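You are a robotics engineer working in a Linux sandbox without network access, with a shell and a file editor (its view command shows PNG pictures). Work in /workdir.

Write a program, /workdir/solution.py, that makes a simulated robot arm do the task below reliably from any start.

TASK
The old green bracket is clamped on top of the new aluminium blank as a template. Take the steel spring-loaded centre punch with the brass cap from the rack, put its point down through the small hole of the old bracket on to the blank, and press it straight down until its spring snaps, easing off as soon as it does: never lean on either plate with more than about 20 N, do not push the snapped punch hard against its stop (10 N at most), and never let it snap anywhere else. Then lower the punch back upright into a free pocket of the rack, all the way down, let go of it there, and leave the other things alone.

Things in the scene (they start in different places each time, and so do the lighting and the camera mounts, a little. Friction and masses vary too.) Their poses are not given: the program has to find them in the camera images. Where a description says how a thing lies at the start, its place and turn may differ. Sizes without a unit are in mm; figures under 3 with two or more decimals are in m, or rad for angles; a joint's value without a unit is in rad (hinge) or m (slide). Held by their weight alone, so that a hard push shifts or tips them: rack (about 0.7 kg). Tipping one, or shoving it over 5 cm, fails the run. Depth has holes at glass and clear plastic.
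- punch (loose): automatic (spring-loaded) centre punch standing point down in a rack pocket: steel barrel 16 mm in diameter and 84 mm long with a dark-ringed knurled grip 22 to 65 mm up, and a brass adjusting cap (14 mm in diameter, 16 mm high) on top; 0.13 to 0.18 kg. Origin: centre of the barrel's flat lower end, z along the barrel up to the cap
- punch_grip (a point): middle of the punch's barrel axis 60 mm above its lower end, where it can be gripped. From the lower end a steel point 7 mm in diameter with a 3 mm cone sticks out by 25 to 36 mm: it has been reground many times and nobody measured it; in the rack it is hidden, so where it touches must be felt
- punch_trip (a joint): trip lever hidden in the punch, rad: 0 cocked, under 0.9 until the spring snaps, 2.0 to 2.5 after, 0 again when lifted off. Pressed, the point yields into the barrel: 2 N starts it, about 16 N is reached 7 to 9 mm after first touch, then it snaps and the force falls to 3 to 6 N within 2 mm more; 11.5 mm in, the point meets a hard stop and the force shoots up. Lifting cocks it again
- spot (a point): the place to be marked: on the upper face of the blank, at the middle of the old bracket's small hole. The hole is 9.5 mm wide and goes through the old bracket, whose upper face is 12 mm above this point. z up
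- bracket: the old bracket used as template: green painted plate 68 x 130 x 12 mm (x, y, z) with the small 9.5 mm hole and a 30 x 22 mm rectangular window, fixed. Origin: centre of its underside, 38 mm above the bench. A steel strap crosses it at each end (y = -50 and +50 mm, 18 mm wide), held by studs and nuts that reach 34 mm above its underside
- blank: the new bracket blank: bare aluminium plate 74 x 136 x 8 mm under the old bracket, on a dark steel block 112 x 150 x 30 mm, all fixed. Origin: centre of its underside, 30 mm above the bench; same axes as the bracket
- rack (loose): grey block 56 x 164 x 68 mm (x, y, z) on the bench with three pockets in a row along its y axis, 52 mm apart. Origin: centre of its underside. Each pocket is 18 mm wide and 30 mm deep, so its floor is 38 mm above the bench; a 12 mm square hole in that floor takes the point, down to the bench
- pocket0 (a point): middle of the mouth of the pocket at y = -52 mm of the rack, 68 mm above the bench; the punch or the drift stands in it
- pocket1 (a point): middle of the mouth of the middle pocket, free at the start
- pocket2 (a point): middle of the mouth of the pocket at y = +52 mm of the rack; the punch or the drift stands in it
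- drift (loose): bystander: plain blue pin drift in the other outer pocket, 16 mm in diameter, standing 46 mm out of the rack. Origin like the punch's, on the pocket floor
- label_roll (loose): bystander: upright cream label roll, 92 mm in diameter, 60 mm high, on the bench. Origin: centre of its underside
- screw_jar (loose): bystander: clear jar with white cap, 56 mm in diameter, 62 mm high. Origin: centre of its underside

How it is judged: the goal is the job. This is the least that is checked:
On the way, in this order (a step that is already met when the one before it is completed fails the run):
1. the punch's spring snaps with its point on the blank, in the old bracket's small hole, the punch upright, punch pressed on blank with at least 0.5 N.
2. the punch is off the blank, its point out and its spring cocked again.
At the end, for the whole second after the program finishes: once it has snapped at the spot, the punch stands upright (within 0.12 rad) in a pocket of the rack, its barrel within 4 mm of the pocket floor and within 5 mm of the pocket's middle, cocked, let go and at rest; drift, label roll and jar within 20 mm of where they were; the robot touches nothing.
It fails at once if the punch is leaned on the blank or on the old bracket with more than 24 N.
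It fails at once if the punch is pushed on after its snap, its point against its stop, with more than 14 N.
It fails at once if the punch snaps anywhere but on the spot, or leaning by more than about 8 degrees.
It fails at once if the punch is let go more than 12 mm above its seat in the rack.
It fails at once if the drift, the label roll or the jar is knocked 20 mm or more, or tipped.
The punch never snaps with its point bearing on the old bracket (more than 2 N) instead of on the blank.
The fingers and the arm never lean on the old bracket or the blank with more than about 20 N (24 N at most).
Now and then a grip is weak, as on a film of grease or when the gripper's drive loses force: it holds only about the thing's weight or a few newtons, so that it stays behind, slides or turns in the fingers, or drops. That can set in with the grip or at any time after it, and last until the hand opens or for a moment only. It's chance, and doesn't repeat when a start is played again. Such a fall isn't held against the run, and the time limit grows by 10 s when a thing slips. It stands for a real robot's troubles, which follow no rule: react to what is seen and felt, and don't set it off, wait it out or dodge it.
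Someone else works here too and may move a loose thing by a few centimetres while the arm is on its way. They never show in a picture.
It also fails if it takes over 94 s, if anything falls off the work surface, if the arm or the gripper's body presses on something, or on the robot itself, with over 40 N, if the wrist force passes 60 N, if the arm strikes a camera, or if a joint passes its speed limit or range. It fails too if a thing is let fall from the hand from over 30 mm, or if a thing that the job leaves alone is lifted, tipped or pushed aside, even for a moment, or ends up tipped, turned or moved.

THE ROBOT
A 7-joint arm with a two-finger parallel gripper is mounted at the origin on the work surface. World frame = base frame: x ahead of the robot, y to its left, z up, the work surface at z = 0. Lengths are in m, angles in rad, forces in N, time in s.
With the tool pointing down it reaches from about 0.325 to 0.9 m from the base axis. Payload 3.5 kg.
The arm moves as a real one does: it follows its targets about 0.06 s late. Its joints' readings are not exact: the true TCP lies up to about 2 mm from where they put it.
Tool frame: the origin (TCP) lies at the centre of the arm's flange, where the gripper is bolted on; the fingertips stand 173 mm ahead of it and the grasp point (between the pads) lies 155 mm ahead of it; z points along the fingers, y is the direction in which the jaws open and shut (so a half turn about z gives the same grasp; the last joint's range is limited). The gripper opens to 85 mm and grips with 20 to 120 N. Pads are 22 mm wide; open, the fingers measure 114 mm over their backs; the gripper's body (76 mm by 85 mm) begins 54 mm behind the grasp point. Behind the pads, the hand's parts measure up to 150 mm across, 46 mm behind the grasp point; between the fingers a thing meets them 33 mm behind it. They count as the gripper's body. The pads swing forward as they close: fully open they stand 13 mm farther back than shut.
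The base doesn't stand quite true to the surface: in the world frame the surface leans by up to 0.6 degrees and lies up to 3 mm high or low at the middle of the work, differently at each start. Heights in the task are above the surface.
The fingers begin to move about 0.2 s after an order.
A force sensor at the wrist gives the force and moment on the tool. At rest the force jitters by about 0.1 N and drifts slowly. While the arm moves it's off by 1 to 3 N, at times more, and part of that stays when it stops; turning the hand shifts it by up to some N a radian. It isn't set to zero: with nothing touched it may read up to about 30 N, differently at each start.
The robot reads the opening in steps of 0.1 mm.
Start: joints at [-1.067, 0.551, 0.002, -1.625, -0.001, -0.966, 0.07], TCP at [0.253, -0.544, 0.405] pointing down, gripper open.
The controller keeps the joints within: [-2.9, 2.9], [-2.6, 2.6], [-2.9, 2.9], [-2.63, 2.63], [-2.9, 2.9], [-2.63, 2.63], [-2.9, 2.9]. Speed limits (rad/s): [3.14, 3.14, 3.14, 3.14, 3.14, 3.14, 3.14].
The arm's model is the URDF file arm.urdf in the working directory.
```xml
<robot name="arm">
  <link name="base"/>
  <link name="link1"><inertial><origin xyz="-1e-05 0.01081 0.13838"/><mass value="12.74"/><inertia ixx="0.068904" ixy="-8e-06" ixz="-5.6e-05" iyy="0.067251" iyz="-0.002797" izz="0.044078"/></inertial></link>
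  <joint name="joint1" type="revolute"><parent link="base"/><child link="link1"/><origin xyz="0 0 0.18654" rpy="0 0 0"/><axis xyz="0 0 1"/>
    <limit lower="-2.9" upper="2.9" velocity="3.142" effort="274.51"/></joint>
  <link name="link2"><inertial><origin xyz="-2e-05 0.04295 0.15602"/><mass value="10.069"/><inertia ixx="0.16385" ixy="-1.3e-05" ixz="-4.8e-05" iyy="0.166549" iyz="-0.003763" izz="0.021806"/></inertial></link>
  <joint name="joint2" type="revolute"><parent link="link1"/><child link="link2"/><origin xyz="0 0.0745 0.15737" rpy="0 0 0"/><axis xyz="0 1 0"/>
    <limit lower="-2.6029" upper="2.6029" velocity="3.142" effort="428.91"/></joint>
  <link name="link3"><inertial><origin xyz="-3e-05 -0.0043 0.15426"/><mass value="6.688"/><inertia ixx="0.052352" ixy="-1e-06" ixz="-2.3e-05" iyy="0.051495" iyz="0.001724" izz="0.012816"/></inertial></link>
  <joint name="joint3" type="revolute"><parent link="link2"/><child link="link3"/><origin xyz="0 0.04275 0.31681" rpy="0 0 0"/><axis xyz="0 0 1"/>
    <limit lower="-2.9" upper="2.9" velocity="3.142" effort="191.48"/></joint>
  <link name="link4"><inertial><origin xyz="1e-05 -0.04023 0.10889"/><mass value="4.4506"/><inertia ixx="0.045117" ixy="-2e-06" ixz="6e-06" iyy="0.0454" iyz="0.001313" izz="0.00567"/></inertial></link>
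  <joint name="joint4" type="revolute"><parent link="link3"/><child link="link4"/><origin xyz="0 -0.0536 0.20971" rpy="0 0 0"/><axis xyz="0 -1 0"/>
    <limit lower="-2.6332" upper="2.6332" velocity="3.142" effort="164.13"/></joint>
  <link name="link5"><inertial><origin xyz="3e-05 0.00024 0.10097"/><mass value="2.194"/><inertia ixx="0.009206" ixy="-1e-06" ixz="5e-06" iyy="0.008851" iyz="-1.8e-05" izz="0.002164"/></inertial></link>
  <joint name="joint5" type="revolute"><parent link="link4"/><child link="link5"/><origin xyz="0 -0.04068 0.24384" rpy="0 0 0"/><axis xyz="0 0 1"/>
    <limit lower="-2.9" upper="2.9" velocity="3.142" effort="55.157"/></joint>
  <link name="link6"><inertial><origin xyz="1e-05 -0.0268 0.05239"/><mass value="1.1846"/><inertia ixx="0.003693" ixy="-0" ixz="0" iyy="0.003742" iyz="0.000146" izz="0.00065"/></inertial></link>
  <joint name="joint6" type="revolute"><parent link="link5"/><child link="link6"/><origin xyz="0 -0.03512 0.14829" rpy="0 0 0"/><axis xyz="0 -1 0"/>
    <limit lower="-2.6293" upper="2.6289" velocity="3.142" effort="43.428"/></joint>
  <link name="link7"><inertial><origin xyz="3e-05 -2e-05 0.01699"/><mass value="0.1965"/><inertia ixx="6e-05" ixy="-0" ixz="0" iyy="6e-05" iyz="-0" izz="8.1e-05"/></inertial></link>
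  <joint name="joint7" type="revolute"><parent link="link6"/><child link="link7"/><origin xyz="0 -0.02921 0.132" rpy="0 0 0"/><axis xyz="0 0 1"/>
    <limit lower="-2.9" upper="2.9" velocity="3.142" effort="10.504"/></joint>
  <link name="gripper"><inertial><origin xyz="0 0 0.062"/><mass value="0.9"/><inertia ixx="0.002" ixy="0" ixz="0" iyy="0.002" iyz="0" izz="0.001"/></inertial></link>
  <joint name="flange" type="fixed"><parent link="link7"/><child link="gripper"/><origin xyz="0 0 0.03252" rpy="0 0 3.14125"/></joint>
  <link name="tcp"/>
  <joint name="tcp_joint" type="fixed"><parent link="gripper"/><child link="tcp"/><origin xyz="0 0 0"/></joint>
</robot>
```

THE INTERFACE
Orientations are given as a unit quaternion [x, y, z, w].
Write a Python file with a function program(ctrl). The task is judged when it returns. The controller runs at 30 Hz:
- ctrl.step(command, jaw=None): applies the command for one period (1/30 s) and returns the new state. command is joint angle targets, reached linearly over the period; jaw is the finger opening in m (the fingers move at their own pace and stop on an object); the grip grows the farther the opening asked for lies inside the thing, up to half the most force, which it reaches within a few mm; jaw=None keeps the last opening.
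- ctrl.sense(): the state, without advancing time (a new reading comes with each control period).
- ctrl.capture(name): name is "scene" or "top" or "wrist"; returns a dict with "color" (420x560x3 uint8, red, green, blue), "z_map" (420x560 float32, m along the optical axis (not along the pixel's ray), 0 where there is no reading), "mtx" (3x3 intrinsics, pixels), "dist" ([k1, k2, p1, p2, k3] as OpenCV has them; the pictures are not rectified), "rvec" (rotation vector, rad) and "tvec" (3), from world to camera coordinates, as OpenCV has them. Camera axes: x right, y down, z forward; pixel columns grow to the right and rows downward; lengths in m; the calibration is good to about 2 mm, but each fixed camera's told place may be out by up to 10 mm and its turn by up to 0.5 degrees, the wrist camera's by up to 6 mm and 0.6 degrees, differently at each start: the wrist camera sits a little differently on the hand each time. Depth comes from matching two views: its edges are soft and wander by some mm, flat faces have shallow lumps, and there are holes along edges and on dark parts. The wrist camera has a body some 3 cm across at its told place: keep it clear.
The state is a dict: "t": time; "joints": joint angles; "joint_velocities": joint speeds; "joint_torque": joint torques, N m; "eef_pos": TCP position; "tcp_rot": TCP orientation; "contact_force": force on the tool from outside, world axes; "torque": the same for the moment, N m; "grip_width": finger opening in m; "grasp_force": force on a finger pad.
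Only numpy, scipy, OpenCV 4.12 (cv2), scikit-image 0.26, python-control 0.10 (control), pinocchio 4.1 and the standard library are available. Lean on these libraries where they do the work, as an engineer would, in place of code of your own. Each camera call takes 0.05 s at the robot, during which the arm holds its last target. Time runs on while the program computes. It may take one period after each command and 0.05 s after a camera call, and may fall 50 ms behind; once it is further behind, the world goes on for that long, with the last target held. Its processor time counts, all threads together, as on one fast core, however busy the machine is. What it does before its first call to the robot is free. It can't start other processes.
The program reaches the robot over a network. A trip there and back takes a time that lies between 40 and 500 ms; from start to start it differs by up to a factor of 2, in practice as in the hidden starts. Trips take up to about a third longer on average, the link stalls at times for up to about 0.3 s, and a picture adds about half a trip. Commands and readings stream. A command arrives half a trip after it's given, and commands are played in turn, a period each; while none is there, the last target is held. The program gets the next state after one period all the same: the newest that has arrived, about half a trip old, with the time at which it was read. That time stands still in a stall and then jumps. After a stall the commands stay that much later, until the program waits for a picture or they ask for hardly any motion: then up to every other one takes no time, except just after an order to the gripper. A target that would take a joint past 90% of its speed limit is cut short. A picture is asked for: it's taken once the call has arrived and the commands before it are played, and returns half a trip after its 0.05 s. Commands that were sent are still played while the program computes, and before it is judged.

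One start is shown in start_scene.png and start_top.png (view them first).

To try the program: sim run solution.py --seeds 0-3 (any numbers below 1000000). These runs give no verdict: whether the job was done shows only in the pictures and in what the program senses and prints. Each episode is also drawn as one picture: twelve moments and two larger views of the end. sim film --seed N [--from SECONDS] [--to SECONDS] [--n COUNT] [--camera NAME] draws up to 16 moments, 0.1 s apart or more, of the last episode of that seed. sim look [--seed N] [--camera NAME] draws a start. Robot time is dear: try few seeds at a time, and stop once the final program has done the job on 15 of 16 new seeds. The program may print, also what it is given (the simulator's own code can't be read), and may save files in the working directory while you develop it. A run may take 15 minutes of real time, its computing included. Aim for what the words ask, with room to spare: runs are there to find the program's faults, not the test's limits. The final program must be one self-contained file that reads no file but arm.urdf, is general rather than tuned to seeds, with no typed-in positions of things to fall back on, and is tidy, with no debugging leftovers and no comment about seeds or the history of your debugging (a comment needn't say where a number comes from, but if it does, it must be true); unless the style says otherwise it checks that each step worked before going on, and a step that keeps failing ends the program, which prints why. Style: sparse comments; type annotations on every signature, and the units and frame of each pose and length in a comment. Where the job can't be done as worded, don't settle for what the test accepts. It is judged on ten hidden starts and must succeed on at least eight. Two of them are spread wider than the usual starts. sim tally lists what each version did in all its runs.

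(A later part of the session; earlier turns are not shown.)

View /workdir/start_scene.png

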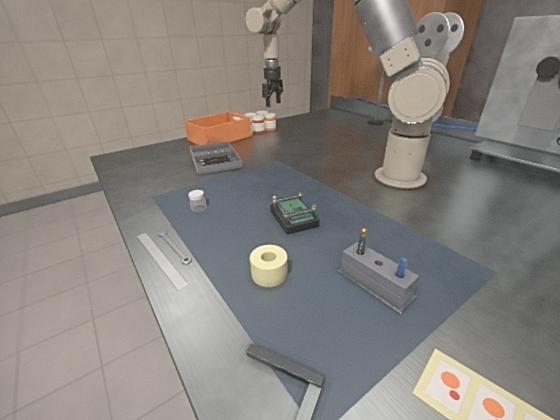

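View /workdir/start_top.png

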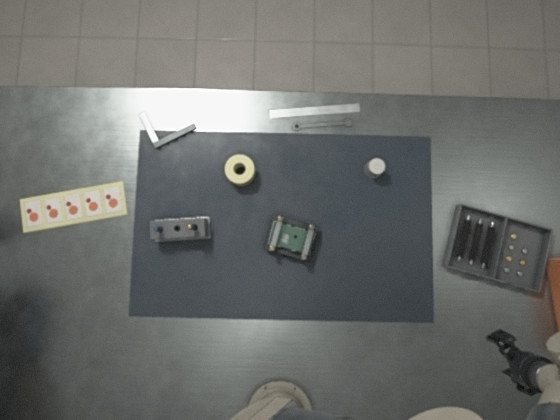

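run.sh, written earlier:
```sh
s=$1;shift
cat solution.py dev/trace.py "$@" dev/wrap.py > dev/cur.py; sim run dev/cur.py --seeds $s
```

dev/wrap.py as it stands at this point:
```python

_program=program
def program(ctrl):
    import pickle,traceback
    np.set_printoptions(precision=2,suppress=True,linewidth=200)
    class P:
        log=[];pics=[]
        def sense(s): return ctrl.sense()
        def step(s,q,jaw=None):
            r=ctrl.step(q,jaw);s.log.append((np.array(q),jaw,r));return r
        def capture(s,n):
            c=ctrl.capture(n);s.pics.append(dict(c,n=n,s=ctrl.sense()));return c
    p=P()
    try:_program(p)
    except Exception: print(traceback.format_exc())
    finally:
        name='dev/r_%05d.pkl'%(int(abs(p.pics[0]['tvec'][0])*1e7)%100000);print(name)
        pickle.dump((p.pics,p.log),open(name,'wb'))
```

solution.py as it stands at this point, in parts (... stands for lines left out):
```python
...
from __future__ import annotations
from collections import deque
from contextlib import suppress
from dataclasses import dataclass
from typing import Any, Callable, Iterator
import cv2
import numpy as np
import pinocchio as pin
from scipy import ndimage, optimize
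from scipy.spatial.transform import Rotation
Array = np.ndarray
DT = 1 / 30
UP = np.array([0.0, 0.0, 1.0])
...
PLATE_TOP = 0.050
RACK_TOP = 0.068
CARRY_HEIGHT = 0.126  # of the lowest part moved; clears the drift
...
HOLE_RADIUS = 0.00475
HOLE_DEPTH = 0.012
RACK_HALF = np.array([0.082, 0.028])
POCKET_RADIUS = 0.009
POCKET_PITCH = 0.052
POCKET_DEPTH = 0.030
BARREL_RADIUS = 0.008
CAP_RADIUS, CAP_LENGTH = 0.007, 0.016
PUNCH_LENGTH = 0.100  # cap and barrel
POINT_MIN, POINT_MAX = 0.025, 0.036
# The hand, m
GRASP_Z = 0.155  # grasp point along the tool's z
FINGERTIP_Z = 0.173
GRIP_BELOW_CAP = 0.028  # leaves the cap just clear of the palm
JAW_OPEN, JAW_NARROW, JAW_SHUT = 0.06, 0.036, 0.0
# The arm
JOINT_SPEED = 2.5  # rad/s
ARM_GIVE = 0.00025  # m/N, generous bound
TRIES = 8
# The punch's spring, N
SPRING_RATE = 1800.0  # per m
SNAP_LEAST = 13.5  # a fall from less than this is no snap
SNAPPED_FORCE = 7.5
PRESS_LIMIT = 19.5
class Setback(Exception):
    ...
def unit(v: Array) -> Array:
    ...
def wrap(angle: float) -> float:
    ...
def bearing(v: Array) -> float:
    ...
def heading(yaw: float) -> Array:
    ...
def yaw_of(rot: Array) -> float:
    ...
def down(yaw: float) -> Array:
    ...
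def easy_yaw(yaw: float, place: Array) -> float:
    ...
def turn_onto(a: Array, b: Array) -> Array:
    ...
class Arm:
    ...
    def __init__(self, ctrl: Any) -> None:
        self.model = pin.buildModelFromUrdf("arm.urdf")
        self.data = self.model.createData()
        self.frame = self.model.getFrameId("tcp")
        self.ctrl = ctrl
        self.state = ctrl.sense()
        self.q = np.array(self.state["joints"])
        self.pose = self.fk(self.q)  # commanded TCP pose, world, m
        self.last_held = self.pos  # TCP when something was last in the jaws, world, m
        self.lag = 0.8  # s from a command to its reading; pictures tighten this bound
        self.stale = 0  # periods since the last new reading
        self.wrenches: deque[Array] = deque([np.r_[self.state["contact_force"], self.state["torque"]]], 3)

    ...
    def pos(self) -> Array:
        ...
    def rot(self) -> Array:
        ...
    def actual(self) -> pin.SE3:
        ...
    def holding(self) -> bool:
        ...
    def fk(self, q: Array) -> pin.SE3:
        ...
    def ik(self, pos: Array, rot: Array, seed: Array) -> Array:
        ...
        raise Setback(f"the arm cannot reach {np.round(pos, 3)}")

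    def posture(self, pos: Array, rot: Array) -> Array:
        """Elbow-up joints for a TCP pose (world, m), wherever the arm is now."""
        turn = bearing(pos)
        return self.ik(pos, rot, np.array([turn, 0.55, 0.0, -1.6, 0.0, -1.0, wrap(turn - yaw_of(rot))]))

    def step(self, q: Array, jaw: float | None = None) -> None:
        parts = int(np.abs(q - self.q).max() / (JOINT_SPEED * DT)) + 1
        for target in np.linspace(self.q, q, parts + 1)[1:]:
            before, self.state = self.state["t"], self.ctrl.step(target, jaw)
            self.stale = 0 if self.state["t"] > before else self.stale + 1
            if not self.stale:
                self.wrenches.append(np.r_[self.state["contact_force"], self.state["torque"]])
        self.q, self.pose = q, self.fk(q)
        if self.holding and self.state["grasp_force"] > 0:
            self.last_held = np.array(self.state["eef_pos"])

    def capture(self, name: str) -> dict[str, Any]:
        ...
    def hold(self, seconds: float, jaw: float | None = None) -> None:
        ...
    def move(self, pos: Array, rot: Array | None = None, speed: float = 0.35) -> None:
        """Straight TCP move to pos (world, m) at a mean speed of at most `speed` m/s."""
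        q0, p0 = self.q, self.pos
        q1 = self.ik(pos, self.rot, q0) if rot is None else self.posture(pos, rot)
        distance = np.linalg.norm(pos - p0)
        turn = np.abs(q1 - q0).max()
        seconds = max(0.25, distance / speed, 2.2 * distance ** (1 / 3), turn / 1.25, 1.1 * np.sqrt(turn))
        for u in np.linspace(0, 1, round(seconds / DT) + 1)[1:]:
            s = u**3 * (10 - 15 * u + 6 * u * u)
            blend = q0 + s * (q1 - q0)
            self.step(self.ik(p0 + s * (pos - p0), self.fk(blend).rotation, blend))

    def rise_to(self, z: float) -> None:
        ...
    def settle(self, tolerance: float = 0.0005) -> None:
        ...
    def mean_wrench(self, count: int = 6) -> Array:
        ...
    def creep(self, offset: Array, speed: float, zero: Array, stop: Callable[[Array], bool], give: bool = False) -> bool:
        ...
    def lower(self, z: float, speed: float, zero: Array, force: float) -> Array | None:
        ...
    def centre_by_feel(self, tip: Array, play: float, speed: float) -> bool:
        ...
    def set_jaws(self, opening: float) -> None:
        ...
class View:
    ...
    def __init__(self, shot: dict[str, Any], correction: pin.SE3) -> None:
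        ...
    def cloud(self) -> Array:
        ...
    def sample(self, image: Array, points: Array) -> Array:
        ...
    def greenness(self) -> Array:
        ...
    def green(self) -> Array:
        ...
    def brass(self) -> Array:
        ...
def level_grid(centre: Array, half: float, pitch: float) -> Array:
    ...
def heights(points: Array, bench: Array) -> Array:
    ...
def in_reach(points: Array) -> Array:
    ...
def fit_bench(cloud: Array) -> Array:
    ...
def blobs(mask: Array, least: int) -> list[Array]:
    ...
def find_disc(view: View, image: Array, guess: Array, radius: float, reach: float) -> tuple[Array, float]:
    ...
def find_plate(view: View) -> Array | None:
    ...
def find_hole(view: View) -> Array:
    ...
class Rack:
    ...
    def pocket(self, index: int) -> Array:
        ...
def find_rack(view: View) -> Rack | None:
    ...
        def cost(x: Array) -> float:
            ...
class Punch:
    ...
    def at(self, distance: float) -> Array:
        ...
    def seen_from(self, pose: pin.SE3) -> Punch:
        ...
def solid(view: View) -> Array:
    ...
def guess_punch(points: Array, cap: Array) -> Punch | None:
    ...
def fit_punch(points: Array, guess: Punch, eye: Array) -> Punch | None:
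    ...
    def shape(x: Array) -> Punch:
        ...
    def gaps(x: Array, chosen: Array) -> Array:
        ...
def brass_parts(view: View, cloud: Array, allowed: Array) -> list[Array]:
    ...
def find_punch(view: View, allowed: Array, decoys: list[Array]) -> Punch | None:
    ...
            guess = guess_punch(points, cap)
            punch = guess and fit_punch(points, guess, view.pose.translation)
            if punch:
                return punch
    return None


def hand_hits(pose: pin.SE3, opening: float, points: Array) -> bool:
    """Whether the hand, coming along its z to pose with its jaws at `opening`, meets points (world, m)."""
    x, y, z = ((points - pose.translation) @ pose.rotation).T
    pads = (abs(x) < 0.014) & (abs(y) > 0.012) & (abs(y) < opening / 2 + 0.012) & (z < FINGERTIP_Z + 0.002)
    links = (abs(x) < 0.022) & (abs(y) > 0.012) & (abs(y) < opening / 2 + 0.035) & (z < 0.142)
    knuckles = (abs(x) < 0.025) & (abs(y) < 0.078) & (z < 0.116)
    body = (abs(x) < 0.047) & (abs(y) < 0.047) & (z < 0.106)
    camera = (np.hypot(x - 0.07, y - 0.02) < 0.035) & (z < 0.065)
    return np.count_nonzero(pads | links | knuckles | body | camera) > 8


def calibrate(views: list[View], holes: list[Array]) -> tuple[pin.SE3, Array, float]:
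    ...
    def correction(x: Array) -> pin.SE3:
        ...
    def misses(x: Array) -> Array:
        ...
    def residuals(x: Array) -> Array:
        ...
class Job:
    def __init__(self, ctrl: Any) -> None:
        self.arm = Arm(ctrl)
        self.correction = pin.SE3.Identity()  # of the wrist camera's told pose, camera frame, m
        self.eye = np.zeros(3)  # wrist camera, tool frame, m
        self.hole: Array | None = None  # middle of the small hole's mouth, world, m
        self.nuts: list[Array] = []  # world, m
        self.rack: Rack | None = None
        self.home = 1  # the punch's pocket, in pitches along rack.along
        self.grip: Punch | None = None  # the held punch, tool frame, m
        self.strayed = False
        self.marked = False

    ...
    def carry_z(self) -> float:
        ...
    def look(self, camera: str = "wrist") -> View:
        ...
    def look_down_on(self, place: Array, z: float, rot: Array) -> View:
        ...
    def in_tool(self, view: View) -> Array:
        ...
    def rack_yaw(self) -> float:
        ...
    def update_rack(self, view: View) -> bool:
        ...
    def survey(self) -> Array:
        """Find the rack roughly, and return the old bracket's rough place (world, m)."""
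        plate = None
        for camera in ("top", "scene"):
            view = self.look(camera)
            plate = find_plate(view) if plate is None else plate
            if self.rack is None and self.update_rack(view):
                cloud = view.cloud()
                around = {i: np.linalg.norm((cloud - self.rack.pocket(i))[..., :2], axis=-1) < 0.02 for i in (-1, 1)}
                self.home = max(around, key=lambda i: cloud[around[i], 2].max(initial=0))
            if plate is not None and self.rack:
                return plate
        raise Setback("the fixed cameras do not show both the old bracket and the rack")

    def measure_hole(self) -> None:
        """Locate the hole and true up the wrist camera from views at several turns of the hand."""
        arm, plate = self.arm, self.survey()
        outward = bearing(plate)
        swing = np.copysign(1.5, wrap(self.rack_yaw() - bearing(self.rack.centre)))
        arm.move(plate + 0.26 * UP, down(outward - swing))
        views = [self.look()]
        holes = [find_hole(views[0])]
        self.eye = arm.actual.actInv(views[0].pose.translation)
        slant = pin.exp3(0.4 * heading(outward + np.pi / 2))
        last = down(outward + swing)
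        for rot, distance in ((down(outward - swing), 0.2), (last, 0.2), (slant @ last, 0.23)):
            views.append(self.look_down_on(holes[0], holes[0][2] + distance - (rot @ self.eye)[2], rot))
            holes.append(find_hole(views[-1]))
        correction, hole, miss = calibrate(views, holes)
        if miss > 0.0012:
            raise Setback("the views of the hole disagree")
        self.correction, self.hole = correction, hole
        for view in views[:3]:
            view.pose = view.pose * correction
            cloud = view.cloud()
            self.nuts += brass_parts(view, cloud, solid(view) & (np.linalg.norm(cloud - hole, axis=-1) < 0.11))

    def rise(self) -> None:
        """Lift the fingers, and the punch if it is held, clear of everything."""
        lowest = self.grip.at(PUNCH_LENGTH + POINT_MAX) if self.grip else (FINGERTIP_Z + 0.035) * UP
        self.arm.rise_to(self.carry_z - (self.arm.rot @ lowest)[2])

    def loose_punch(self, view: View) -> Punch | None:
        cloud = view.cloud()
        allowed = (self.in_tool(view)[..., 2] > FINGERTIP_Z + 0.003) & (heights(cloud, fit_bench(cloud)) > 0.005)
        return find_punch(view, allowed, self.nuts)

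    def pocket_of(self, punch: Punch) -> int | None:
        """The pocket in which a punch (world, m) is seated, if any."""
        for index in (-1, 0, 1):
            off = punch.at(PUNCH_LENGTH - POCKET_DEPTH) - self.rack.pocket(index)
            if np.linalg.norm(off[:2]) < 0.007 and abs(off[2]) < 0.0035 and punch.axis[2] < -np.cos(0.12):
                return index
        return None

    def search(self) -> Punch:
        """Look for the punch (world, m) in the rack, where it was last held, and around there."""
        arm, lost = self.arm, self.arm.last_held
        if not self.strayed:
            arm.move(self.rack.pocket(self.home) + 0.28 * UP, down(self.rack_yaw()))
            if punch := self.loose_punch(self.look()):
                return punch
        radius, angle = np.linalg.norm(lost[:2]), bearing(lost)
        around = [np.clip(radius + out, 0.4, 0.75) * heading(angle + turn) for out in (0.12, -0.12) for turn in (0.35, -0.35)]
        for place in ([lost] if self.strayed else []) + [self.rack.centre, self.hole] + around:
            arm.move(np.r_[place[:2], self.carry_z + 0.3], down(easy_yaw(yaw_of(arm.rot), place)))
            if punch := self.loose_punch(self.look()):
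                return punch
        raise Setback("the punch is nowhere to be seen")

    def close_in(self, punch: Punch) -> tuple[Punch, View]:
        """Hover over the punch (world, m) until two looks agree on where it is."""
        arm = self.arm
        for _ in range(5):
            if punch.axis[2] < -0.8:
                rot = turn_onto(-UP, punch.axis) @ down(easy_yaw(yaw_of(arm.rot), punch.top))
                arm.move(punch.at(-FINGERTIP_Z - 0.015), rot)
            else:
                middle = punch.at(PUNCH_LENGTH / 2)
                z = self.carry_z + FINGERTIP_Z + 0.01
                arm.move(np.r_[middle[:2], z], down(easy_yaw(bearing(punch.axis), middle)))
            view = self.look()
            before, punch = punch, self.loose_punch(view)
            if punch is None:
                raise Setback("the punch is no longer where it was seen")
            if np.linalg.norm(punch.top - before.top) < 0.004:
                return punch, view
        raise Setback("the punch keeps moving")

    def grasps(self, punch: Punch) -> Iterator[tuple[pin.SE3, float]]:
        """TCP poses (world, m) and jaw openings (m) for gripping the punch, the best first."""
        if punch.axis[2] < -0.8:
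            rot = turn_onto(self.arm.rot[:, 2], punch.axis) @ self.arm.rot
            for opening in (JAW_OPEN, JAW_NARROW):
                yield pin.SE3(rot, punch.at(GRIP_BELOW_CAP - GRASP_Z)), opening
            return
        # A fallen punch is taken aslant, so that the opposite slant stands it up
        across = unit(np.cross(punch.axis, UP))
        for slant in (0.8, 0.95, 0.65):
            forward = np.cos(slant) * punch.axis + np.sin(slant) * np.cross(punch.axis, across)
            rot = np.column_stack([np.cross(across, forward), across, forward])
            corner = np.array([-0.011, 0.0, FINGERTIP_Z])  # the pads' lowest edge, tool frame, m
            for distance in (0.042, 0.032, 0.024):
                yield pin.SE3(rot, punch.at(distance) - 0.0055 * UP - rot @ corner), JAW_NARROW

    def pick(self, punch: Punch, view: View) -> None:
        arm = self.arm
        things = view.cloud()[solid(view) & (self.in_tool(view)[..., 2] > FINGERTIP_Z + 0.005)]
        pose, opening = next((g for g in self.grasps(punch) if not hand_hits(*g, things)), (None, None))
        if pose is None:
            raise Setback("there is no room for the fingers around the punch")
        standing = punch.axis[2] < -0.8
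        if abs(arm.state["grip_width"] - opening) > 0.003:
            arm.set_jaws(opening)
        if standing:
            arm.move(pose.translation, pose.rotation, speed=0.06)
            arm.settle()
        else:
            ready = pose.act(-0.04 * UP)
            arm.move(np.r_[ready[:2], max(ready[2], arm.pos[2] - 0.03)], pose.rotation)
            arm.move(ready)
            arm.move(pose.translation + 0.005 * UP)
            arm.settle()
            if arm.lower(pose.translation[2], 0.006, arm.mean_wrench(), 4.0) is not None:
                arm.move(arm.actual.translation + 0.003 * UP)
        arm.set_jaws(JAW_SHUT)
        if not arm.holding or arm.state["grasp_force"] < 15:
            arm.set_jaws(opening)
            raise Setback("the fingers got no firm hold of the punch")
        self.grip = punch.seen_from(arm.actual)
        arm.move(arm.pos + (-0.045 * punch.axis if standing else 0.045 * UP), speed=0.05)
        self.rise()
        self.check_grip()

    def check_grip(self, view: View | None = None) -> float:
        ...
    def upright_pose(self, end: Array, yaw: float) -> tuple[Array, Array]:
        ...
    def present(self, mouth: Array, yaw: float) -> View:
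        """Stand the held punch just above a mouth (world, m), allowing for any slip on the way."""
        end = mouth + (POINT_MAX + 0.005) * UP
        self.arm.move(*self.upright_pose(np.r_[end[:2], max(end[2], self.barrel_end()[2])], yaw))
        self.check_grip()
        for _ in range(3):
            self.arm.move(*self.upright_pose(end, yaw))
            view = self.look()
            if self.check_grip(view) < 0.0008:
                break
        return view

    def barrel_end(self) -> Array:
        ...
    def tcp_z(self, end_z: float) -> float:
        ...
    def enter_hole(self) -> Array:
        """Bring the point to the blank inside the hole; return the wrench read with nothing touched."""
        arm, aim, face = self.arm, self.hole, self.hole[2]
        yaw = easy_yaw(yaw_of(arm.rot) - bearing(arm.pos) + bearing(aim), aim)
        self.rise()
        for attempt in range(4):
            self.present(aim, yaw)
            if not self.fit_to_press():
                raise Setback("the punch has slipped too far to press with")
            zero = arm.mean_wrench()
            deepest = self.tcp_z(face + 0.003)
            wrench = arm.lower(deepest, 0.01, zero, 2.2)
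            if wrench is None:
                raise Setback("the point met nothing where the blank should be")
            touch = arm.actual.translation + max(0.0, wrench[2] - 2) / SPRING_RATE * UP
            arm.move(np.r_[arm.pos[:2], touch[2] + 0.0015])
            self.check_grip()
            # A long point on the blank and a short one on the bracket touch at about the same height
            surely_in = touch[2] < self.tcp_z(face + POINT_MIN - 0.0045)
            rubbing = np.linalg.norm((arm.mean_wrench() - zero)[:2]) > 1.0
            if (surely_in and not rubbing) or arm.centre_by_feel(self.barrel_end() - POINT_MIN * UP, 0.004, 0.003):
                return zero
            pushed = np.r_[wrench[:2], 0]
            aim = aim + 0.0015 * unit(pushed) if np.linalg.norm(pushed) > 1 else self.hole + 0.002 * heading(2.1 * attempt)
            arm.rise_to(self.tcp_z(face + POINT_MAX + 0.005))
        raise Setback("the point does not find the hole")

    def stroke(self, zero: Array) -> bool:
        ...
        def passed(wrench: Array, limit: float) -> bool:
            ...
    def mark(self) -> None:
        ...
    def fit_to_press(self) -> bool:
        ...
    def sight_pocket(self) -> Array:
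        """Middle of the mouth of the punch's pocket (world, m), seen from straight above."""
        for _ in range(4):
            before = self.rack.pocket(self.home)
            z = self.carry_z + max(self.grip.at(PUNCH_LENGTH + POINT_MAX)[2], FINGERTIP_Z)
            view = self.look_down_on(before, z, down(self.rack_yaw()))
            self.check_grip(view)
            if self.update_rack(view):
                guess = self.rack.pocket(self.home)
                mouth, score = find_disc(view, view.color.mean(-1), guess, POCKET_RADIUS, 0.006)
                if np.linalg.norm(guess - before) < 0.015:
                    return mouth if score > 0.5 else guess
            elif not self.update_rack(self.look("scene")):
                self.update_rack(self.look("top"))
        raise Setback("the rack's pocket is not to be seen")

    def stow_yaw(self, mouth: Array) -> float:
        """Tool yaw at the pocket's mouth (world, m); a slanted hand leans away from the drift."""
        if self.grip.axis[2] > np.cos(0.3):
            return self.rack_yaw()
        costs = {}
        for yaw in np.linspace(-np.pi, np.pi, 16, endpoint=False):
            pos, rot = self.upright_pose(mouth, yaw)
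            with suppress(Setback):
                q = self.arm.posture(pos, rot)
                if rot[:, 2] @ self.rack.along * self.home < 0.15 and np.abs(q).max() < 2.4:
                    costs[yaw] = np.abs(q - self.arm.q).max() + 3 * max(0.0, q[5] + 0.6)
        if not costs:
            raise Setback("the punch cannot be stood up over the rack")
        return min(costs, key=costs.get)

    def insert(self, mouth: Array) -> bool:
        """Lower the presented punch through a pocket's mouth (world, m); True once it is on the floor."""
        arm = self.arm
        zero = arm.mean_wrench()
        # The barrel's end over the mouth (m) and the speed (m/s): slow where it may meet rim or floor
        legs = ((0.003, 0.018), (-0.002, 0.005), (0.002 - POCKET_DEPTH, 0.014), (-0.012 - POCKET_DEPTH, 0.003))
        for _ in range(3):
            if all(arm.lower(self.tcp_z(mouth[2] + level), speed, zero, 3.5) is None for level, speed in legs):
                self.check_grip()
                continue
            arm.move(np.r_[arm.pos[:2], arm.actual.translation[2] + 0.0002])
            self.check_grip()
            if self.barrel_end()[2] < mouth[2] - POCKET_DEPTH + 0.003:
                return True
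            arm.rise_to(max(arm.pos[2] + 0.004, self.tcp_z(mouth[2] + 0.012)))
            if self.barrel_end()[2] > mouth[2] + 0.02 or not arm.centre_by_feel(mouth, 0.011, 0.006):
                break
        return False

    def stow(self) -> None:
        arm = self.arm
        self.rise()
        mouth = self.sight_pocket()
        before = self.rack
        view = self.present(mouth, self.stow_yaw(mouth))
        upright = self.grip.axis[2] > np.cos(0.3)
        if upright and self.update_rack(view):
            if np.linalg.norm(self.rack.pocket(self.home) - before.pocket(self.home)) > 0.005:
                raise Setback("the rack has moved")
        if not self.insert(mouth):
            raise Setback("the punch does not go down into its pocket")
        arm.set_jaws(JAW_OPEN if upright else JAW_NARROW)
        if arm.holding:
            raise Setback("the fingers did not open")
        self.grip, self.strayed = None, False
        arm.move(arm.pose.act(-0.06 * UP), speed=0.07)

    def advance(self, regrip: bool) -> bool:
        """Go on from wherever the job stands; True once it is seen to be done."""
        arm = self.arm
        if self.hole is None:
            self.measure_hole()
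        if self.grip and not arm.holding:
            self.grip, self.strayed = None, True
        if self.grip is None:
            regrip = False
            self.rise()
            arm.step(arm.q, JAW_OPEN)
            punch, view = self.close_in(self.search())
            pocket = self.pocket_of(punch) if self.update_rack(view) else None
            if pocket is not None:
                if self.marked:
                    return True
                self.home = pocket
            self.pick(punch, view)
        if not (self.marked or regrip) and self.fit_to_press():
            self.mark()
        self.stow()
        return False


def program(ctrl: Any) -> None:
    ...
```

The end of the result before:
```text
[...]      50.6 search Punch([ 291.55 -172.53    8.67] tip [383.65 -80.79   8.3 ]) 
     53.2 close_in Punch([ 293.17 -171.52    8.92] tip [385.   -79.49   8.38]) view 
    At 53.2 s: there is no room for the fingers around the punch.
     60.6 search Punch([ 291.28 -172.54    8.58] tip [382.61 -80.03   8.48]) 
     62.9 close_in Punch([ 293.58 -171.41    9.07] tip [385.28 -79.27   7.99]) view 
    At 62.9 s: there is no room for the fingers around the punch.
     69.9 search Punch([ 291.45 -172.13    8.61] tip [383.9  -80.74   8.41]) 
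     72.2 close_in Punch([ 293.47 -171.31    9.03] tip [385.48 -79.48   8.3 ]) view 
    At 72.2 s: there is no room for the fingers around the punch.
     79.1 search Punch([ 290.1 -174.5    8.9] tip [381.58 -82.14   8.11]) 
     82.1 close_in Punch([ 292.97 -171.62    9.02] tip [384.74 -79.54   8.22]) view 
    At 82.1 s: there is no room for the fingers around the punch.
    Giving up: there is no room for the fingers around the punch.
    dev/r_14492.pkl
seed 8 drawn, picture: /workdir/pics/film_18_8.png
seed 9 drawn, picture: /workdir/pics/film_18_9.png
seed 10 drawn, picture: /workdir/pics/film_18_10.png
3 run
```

```bash
cd /workdir; sim film --seed 10 --from 17.8 --to 21 --n 16 --camera scene
```

```text
picture: /workdir/pics/part_0_10.png
```

View /workdir/pics/part_0_10.png

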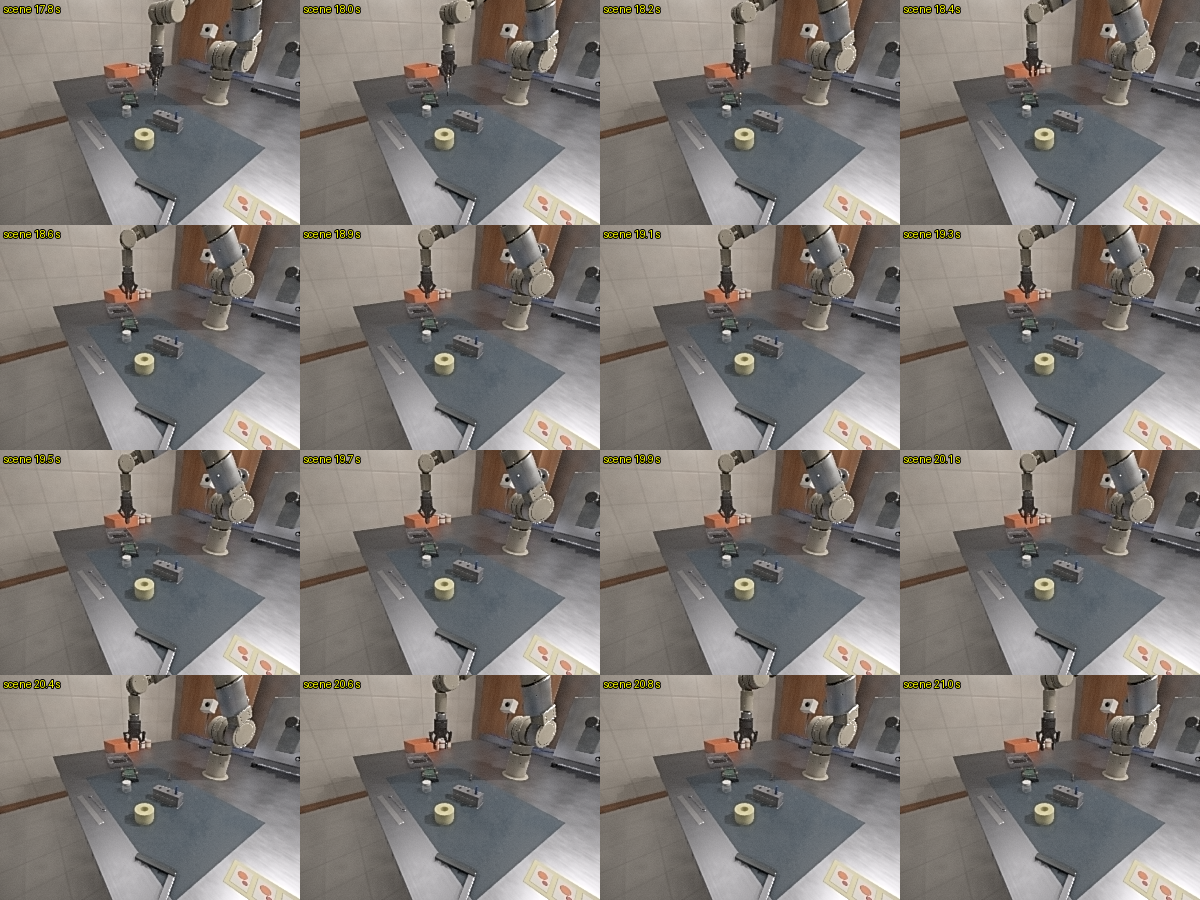

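```bash
cd /workdir; rm dev/r_*.pkl; python - <<'E'
s=open('solution.py').read()
def rep(a,b):
    global s
    assert s.count(a)==1,a
    s=s.replace(a,b)
def span(a,b,n):
    global s
    i=s.index(a);j=s.index(b,i);s=s[:i]+n+s[j:]
rep("ARM_GIVE =","CARRY_SPEED = 0.14  # m/s, mean; a punch that drops should not fly far\nARM_GIVE =")
rep("def hand_hits(",'''def new_rods(before: View, after: View) -> list[Array]:
    """Places (world, m) where a fixed camera shows something slender that was not there before."""
    cloud = after.cloud()
    nearer = ndimage.median_filter(np.nan_to_num(before.local[..., 2] - after.local[..., 2]), 3) > 0.007
    places = []
    for part in blobs(nearer & in_reach(cloud) & (cloud[..., 2] < CARRY_HEIGHT), 40)[:6]:
        _, width, length = np.sqrt(12 * np.abs(np.linalg.eigvalsh(np.cov(cloud[part].T))))
        if width < 0.03 and 0.04 < length < 0.15:
            places.append(cloud[part].mean(0))
    return places


def wrist_hits(pose: pin.SE3, points: Array) -> bool:
    """Whether the wrist behind a TCP pose comes down among points (world, m)."""
    spots = (pose.act(z * UP) for z in (0.0, -0.1, -0.2))
    near = [(np.linalg.norm(points[:, :2] - s[:2], axis=1) < 0.12) & (points[:, 2] > s[2] - 0.07) for s in spots]
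    return np.count_nonzero(np.any(near, axis=0)) > 8


def hand_hits(''')
rep("        self.strayed = False\n        self.marked","        self.stray: Array | None = None  # where to look for a punch not in the rack, world, m\n        self.at_start: dict[str, View] = {}\n        self.marked")
span('        plate = None\n        for camera','    def measure_hole','''        plate = None
        for camera in ("top", "scene"):
            view = self.at_start[camera] = self.look(camera)
            plate = find_plate(view) if plate is None else plate
            if self.rack is None and self.update_rack(view):
                cloud = view.cloud()
                around = {i: np.linalg.norm((cloud - self.rack.pocket(i))[..., :2], axis=-1) < 0.02 for i in (-1, 1)}
                self.home = max(around, key=lambda i: cloud[around[i], 2].max(initial=0))
        if plate is None or self.rack is None:
            raise Setback("the fixed cameras do not show both the old bracket and the rack")
        return plate

''')
span('        """Lift the fingers, and','    def pocket_of','''        """Lift the fingers, and the punch if it is held, clear of everything however the hand turns."""
        reach = np.linalg.norm(self.grip.at(PUNCH_LENGTH + POINT_MAX)) if self.grip else 0.0
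        self.arm.rise_to(self.carry_z + max(reach, FINGERTIP_Z + 0.035))

    def things(self, view: View) -> Array:
        """Pixels of a wrist picture that show neither the bench nor the hand."""
        cloud = view.cloud()
        return (self.in_tool(view)[..., 2] > FINGERTIP_Z + 0.003) & (heights(cloud, fit_bench(cloud)) > 0.005)

    def loose_punch(self, view: View) -> Punch | None:
        return find_punch(view, self.things(view), self.nuts)

''')
span('    def search(','    def close_in','''    def likely_places(self) -> Iterator[Array]:
        """Where a punch that is not in its pocket may be (world, m)."""
        first = self.rack.centre if self.stray is None else self.stray
        yield first
        for camera, before in self.at_start.items():
            yield from new_rods(before, self.look(camera))
        yield from (self.rack.centre, self.hole)
        for out, turn in ((0.12, -0.35), (-0.12, -0.35), (-0.12, 0.35), (0.12, 0.35)):
            yield (np.linalg.norm(first[:2]) + out) * heading(bearing(first) + turn)

    def search(self) -> Punch:
        """Find the punch (world, m) with the wrist camera."""
        arm = self.arm
        if self.stray is None:
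            arm.move(self.rack.pocket(self.home) + 0.28 * UP, down(self.rack_yaw()))
            if punch := self.loose_punch(self.look()):
                return punch
        for place in self.likely_places():
            above = np.clip(np.linalg.norm(place[:2]), 0.38, 0.75) * heading(bearing(place))
            arm.move(above + (self.carry_z + 0.28) * UP, down(easy_yaw(yaw_of(arm.rot), above)))
            if punch := self.loose_punch(self.look()):
                self.stray = punch.top
                return punch
        raise Setback("the punch is nowhere to be seen")

''')
span('        for slant in (0.8','        standing = punch.axis','''        for slant, camera_side in ((0.8, 1), (0.95, 1), (0.65, 1), (1.25, -1), (np.pi / 2, -1)):
            forward = np.cos(slant) * punch.axis + np.sin(slant) * np.cross(punch.axis, across)
            rot = np.column_stack([camera_side * np.cross(across, forward), camera_side * across, forward])
            sink = 0.0055 - PAD_WIDTH / 2 * abs(rot[2, 0])  # m; keeps the pads' lowest edge off the bench
            for distance in (0.045, 0.032):
                yield pin.SE3(rot, punch.at(distance) - sink * UP - FINGERTIP_Z * forward), JAW_NARROW

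    def pick(self, punch: Punch, view: View) -> None:
        arm = self.arm
        things = view.cloud()[solid(view) & self.things(view)]
        for pose, opening in self.grasps(punch):
            if not hand_hits(pose, opening, things) and arm.strain(pose) < np.inf:
                break
        else:
            raise Setback("the punch lies where the hand cannot get at it")
''')
rep("GRIP_BELOW_CAP =","PAD_WIDTH = 0.022\nGRIP_BELOW_CAP =")
rep("    def step(self, q",'''    def strain(self, pose: pin.SE3) -> float:
        """How awkward a TCP pose (world, m) is to take up from here; infinite if out of reach."""
        with suppress(Setback):
            q = self.posture(pose.translation, pose.rotation)
            if np.all(np.abs(q) < self.model.upperPositionLimit - 0.1):
                return float(np.abs(q - self.q).max() + 5 * max(0.0, 0.6 - abs(q[5])))
        return np.inf

    def step(self, q''')
span("        arm.move(arm.pos + (-0.045","        self.rise()\n        self.check_grip()",'''        out, depth = -punch.axis if standing else UP, self.grip.top[2]
        arm.move(arm.pos + 0.015 * out)
        if standing:
            self.check_grip()
            if self.grip.top[2] > depth + 0.0025:
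                arm.lower(pose.translation[2], 0.006, arm.mean_wrench(), 3.0)
                arm.set_jaws(opening)
                raise Setback("the punch slides in the fingers")
            arm.move(arm.pos + 0.025 * out)
''')
rep("        self.arm.move(*self.upright_pose(np.r_[end[:2], max(end[2], self.barrel_end()[2])], yaw))\n","        pos, rot = self.upright_pose(end, yaw)\n        self.arm.move(np.r_[pos[:2], max(pos[2], self.arm.pos[2])], rot)\n")
rep("        turn = np.abs(q1 - q0).max()\n","        turn = np.abs(q1 - q0).max()\n        speed = min(speed, CARRY_SPEED) if self.holding else speed\n")
rep("""            z = self.carry_z + max(self.grip.at(PUNCH_LENGTH + POINT_MAX)[2], FINGERTIP_Z)
            view = self.look_down_on(before, z, down""","""            self.rise()
            view = self.look_down_on(before, self.arm.pos[2], down""")
rep("        self.rise()\n        mouth = self.sight","        mouth = self.sight")
span("        costs = {}\n","    def insert",'''        cloud = self.at_start["top"].cloud()
        height = heights(cloud, fit_bench(cloud))
        things = cloud[(height > 0.025) & (height < 0.25)]
        costs = {}
        for yaw in np.linspace(-np.pi, np.pi, 16, endpoint=False):
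            pos, rot = self.upright_pose(mouth - POCKET_DEPTH * UP, yaw)
            if rot[:, 2] @ self.rack.along * self.home < 0.15 and not wrist_hits(pin.SE3(rot, pos), things):
                costs[yaw] = self.arm.strain(pin.SE3(rot, pos))
        if min(costs.values(), default=np.inf) == np.inf:
            raise Setback("the punch cannot be stood up over the rack")
        return min(costs, key=costs.get)

''')
rep("self.grip, self.strayed = None, False","self.grip, self.stray = None, None")
rep("self.grip, self.strayed = None, True","self.grip, self.stray = None, arm.last_held")
rep('np.array(self.state["eef_pos"])','self.actual.act(GRASP_Z * UP)')
rep("# TCP when something","# grasp point when something")
open('solution.py','w').write(s)
w=open('dev/wrap.py').read()
w=w.replace("pickle.dump((p.pics,p.log)","pickle.dump((p.pics[:36],p.log)").replace("print(traceback.format_exc())","print(traceback.format_exc()[-700:])")
open('dev/wrap.py','w').write(w)
E
echo "WHEN,DELAY,DUR,OPEN='enter_hole',0.9,0.5,0.024" > dev/iA.py
sh dev/run.sh 8-10 dev/iA.py dev/inj.py > dev/o.txt; grep -vE 'check_grip 0\.' dev/o.txt
```

```text
seed 8: stopped at 94.01 s: out of time (94.01 s, 1.72 s of it while the program computed)
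  peaks (forces smoothed over 0.04 s; joint_speed as a share of its limit): {'wrist_N': 14.8, 'joint_speed': 0.75}
  printed:
    cal [ 1.37 -0.46  1.07] [ 0.43 -3.2  -6.53] [498.62 -83.61  48.88] 0.29
      8.1 measure_hole None 0.18
     11.3 search Punch([761.81  67.63  21.33] tip [713.9  170.9   84.09]) 
    At 15.0 s: the punch is no longer where it was seen.
     19.5 search Punch([761.68  68.03  21.39] tip [711.34 169.07  85.86]) 
    At 23.6 s: the punch is no longer where it was seen.
     27.9 search Punch([552.28 264.72 136.1 ] tip [549.78 263.89   6.13]) 
     29.0 close_in Punch([552.13 264.86 136.33] tip [550.26 263.87   6.35]) view 
     29.0 pocket_of 1 [551.07 264.26  66.16]
     34.0 pick None 
    INJECT 34.8667
    At 36.8 s: the punch has slipped out of the fingers.
     43.1 search Punch([149.06 396.7    7.03] tip [253.08 474.66   5.71]) 
     45.8 close_in Punch([147.3  397.08   7.72] tip [251.7  474.54   6.37]) view 
     54.4 check_grip 1.87 Punch([-32.2    0.   144.14] tip [ 60.87   0.   234.9 ])
     54.4 pick None 
     58.7 check_grip 2.57 Punch([-34.     0.   142.32] tip [ 59.24   0.   232.91])
     58.7 sight_pocket [550.3  263.51  65.91] [551.38 263.15  65.91]
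     60.8 check_grip 2.23 Punch([-32.51   0.   143.89] tip [ 61.29   0.   233.9 ])
     62.2 check_grip 1.62 Punch([-33.78   0.   142.87] tip [ 60.16   0.   232.74])
     63.5 check_grip 1.39 Punch([-33.32   0.   143.11] tip [ 60.34   0.   233.27])
     70.3 lower [1.22 0.82 7.58] 
     70.8 insert True [  0.73  -0.   -28.62]
     72.1 stow None 
     75.1 search Punch([551.87 263.78 136.18] tip [549.19 263.4    6.21]) 
     76.2 close_in Punch([551.99 264.14 136.35] tip [549.69 262.46   6.38]) view 
     76.2 pocket_of 1 [551.29 264.14  66.16]
     81.2 pick None 
     88.2 lower [-0.66  0.39  5.69] 
     89.3 enter_hole [-0.66  3.15 11.03] [-0.06 -0.06 21.56]
    dev/r_81211.pkl
seed 9: stopped at 104.01 s: out of time (104.01 s, 2.23 s of it while the program computed)
  peaks (forces smoothed over 0.04 s; joint_speed as a share of its limit): {'wrist_N': 14.65, 'joint_speed': 0.75}
  printed:
    cal [-3.06 -0.4   2.9 ] [-7.27 -1.16 -1.67] [ 466.27 -244.68   49.6 ] 0.22
      8.4 measure_hole None 0.18
     11.9 search Punch([421.02 267.   135.93] tip [421.49 264.17   5.96]) 
     13.2 close_in Punch([421.45 266.88 136.  ] tip [421.01 264.83   6.02]) view 
     13.2 pocket_of -1 [421.06 266.07  65.96]
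     18.4 pick None 
    INJECT 19.2583
    At 22.5 s: the punch has slipped out of the fingers.
     24.8 search Punch([317.35  96.09   7.34] tip [191.04  65.34   8.55]) 
     29.2 close_in Punch([317.81  95.92   7.46] tip [191.34  65.86   8.48]) view 
     29.2 pocket_of None [411.78 278.12  65.83]
     38.1 check_grip 1.39 Punch([ 42.4   0.  158.1] tip [-80.85   0.   199.47])
     38.1 pick None 
     42.2 sight_pocket [421.5  265.03  65.9 ] [422.22 264.49  65.9 ]
     53.0 lower [-0.4   1.46  7.35] 
     53.5 insert True [  0.17   0.41 -29.62]
     54.9 stow None 
     58.1 search Punch([421.27 266.43 135.81] tip [420.93 264.46   5.82]) 
     59.2 close_in Punch([421.74 266.69 136.02] tip [419.86 263.93   6.06]) view 
     59.2 pocket_of -1 [421.63 265.43  65.93]
     62.3 check_grip 1.02 Punch([ -0.14   0.   127.04] tip [ -1.23   0.   257.04])
     64.3 pick None 
     72.7 lower [-0.46  0.39  6.88] 
     79.4 centre_by_feel True [-0.02  0.15 -0.  ]
     79.4 enter_hole [ -8.84  -6.18 -13.22] [-0.15  0.04 22.32]
     84.8 stroke True [-0.12  0.   12.37]
     92.1 sight_pocket [420.43 265.1   65.8 ] [421.33 263.84  65.8 ]
    101.8 lower [-1.88  0.   10.97] 
    102.3 insert True [  0.17  -0.34 -29.48]
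    103.9 stow None 
    dev/r_82253.pkl
seed 10: ran (51.03 s, 1.59 s of it while the program computed)
  peaks (forces smoothed over 0.04 s; joint_speed as a share of its limit): {'wrist_N': 9.04, 'joint_speed': 0.75}
  printed:
    cal [ 2.35 -1.92 -2.39] [-1.29  4.38  1.82] [ 609.76 -312.27   47.81] 0.29
      8.7 measure_hole None 0.18
     12.2 search Punch([581.43  23.62 137.37] tip [578.15  24.15   7.41]) 
     13.4 close_in Punch([581.58  23.52 137.48] tip [578.24  24.54   7.53]) view 
     13.4 pocket_of 1 [580.66  24.14  67.57]
     18.4 pick None 
    INJECT 19.283299999999997
    At 21.5 s: the punch has slipped out of the fingers.
     25.4 search Punch([309.96  98.61   9.29] tip [426.35 156.53   8.51]) 
     26.9 close_in Punch([310.63 100.15  10.06] tip [427.09 157.91   8.56]) view 
    At 26.9 s: the punch lies where the hand cannot get at it.
     29.3 search Punch([310.18  99.82   9.36] tip [426.96 156.94   8.51]) 
     30.9 close_in Punch([309.92  99.92   9.97] tip [426.51 157.42   8.69]) view 
    At 30.9 s: the punch lies where the hand cannot get at it.
     33.1 search Punch([310.46 100.46   9.54] tip [427.58 156.87   8.28]) 
     34.6 close_in Punch([309.76  99.79   9.91] tip [426.21 157.57   8.77]) view 
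    At 34.6 s: the punch lies where the hand cannot get at it.
     36.7 search Punch([310.1   99.84   9.43] tip [426.73 157.25   8.29]) 
     38.3 close_in Punch([310.08 100.09   9.93] tip [426.64 157.65   8.61]) view 
    At 38.3 s: the punch lies where the hand cannot get at it.
     40.4 search Punch([310.53 100.18   9.53] tip [427.54 156.8    7.98]) 
     42.0 close_in Punch([309.03  99.18   9.89] tip [425.47 156.97   8.75]) view 
    At 42.0 s: the punch lies where the hand cannot get at it.
     44.0 search Punch([310.59 100.25   9.54] tip [427.24 157.6    8.12]) 
     45.6 close_in Punch([310.32 100.04  10.04] tip [426.92 157.52   8.63]) view 
    At 45.6 s: the punch lies where the hand cannot get at it.
     47.7 search Punch([310.12  99.81   9.53] tip [426.83 157.04   8.14]) 
     49.5 close_in Punch([310.15  99.89   9.92] tip [426.7  157.47   8.81]) view 
    At 49.5 s: the punch lies where the hand cannot get at it.
    Giving up: the punch lies where the hand cannot get at it.
    dev/r_14492.pkl
seed 8 drawn, picture: /workdir/pics/film_21_8.png
seed 9 drawn, picture: /workdir/pics/film_21_9.png
seed 10 drawn, picture: /workdir/pics/film_21_10.png
3 run
```

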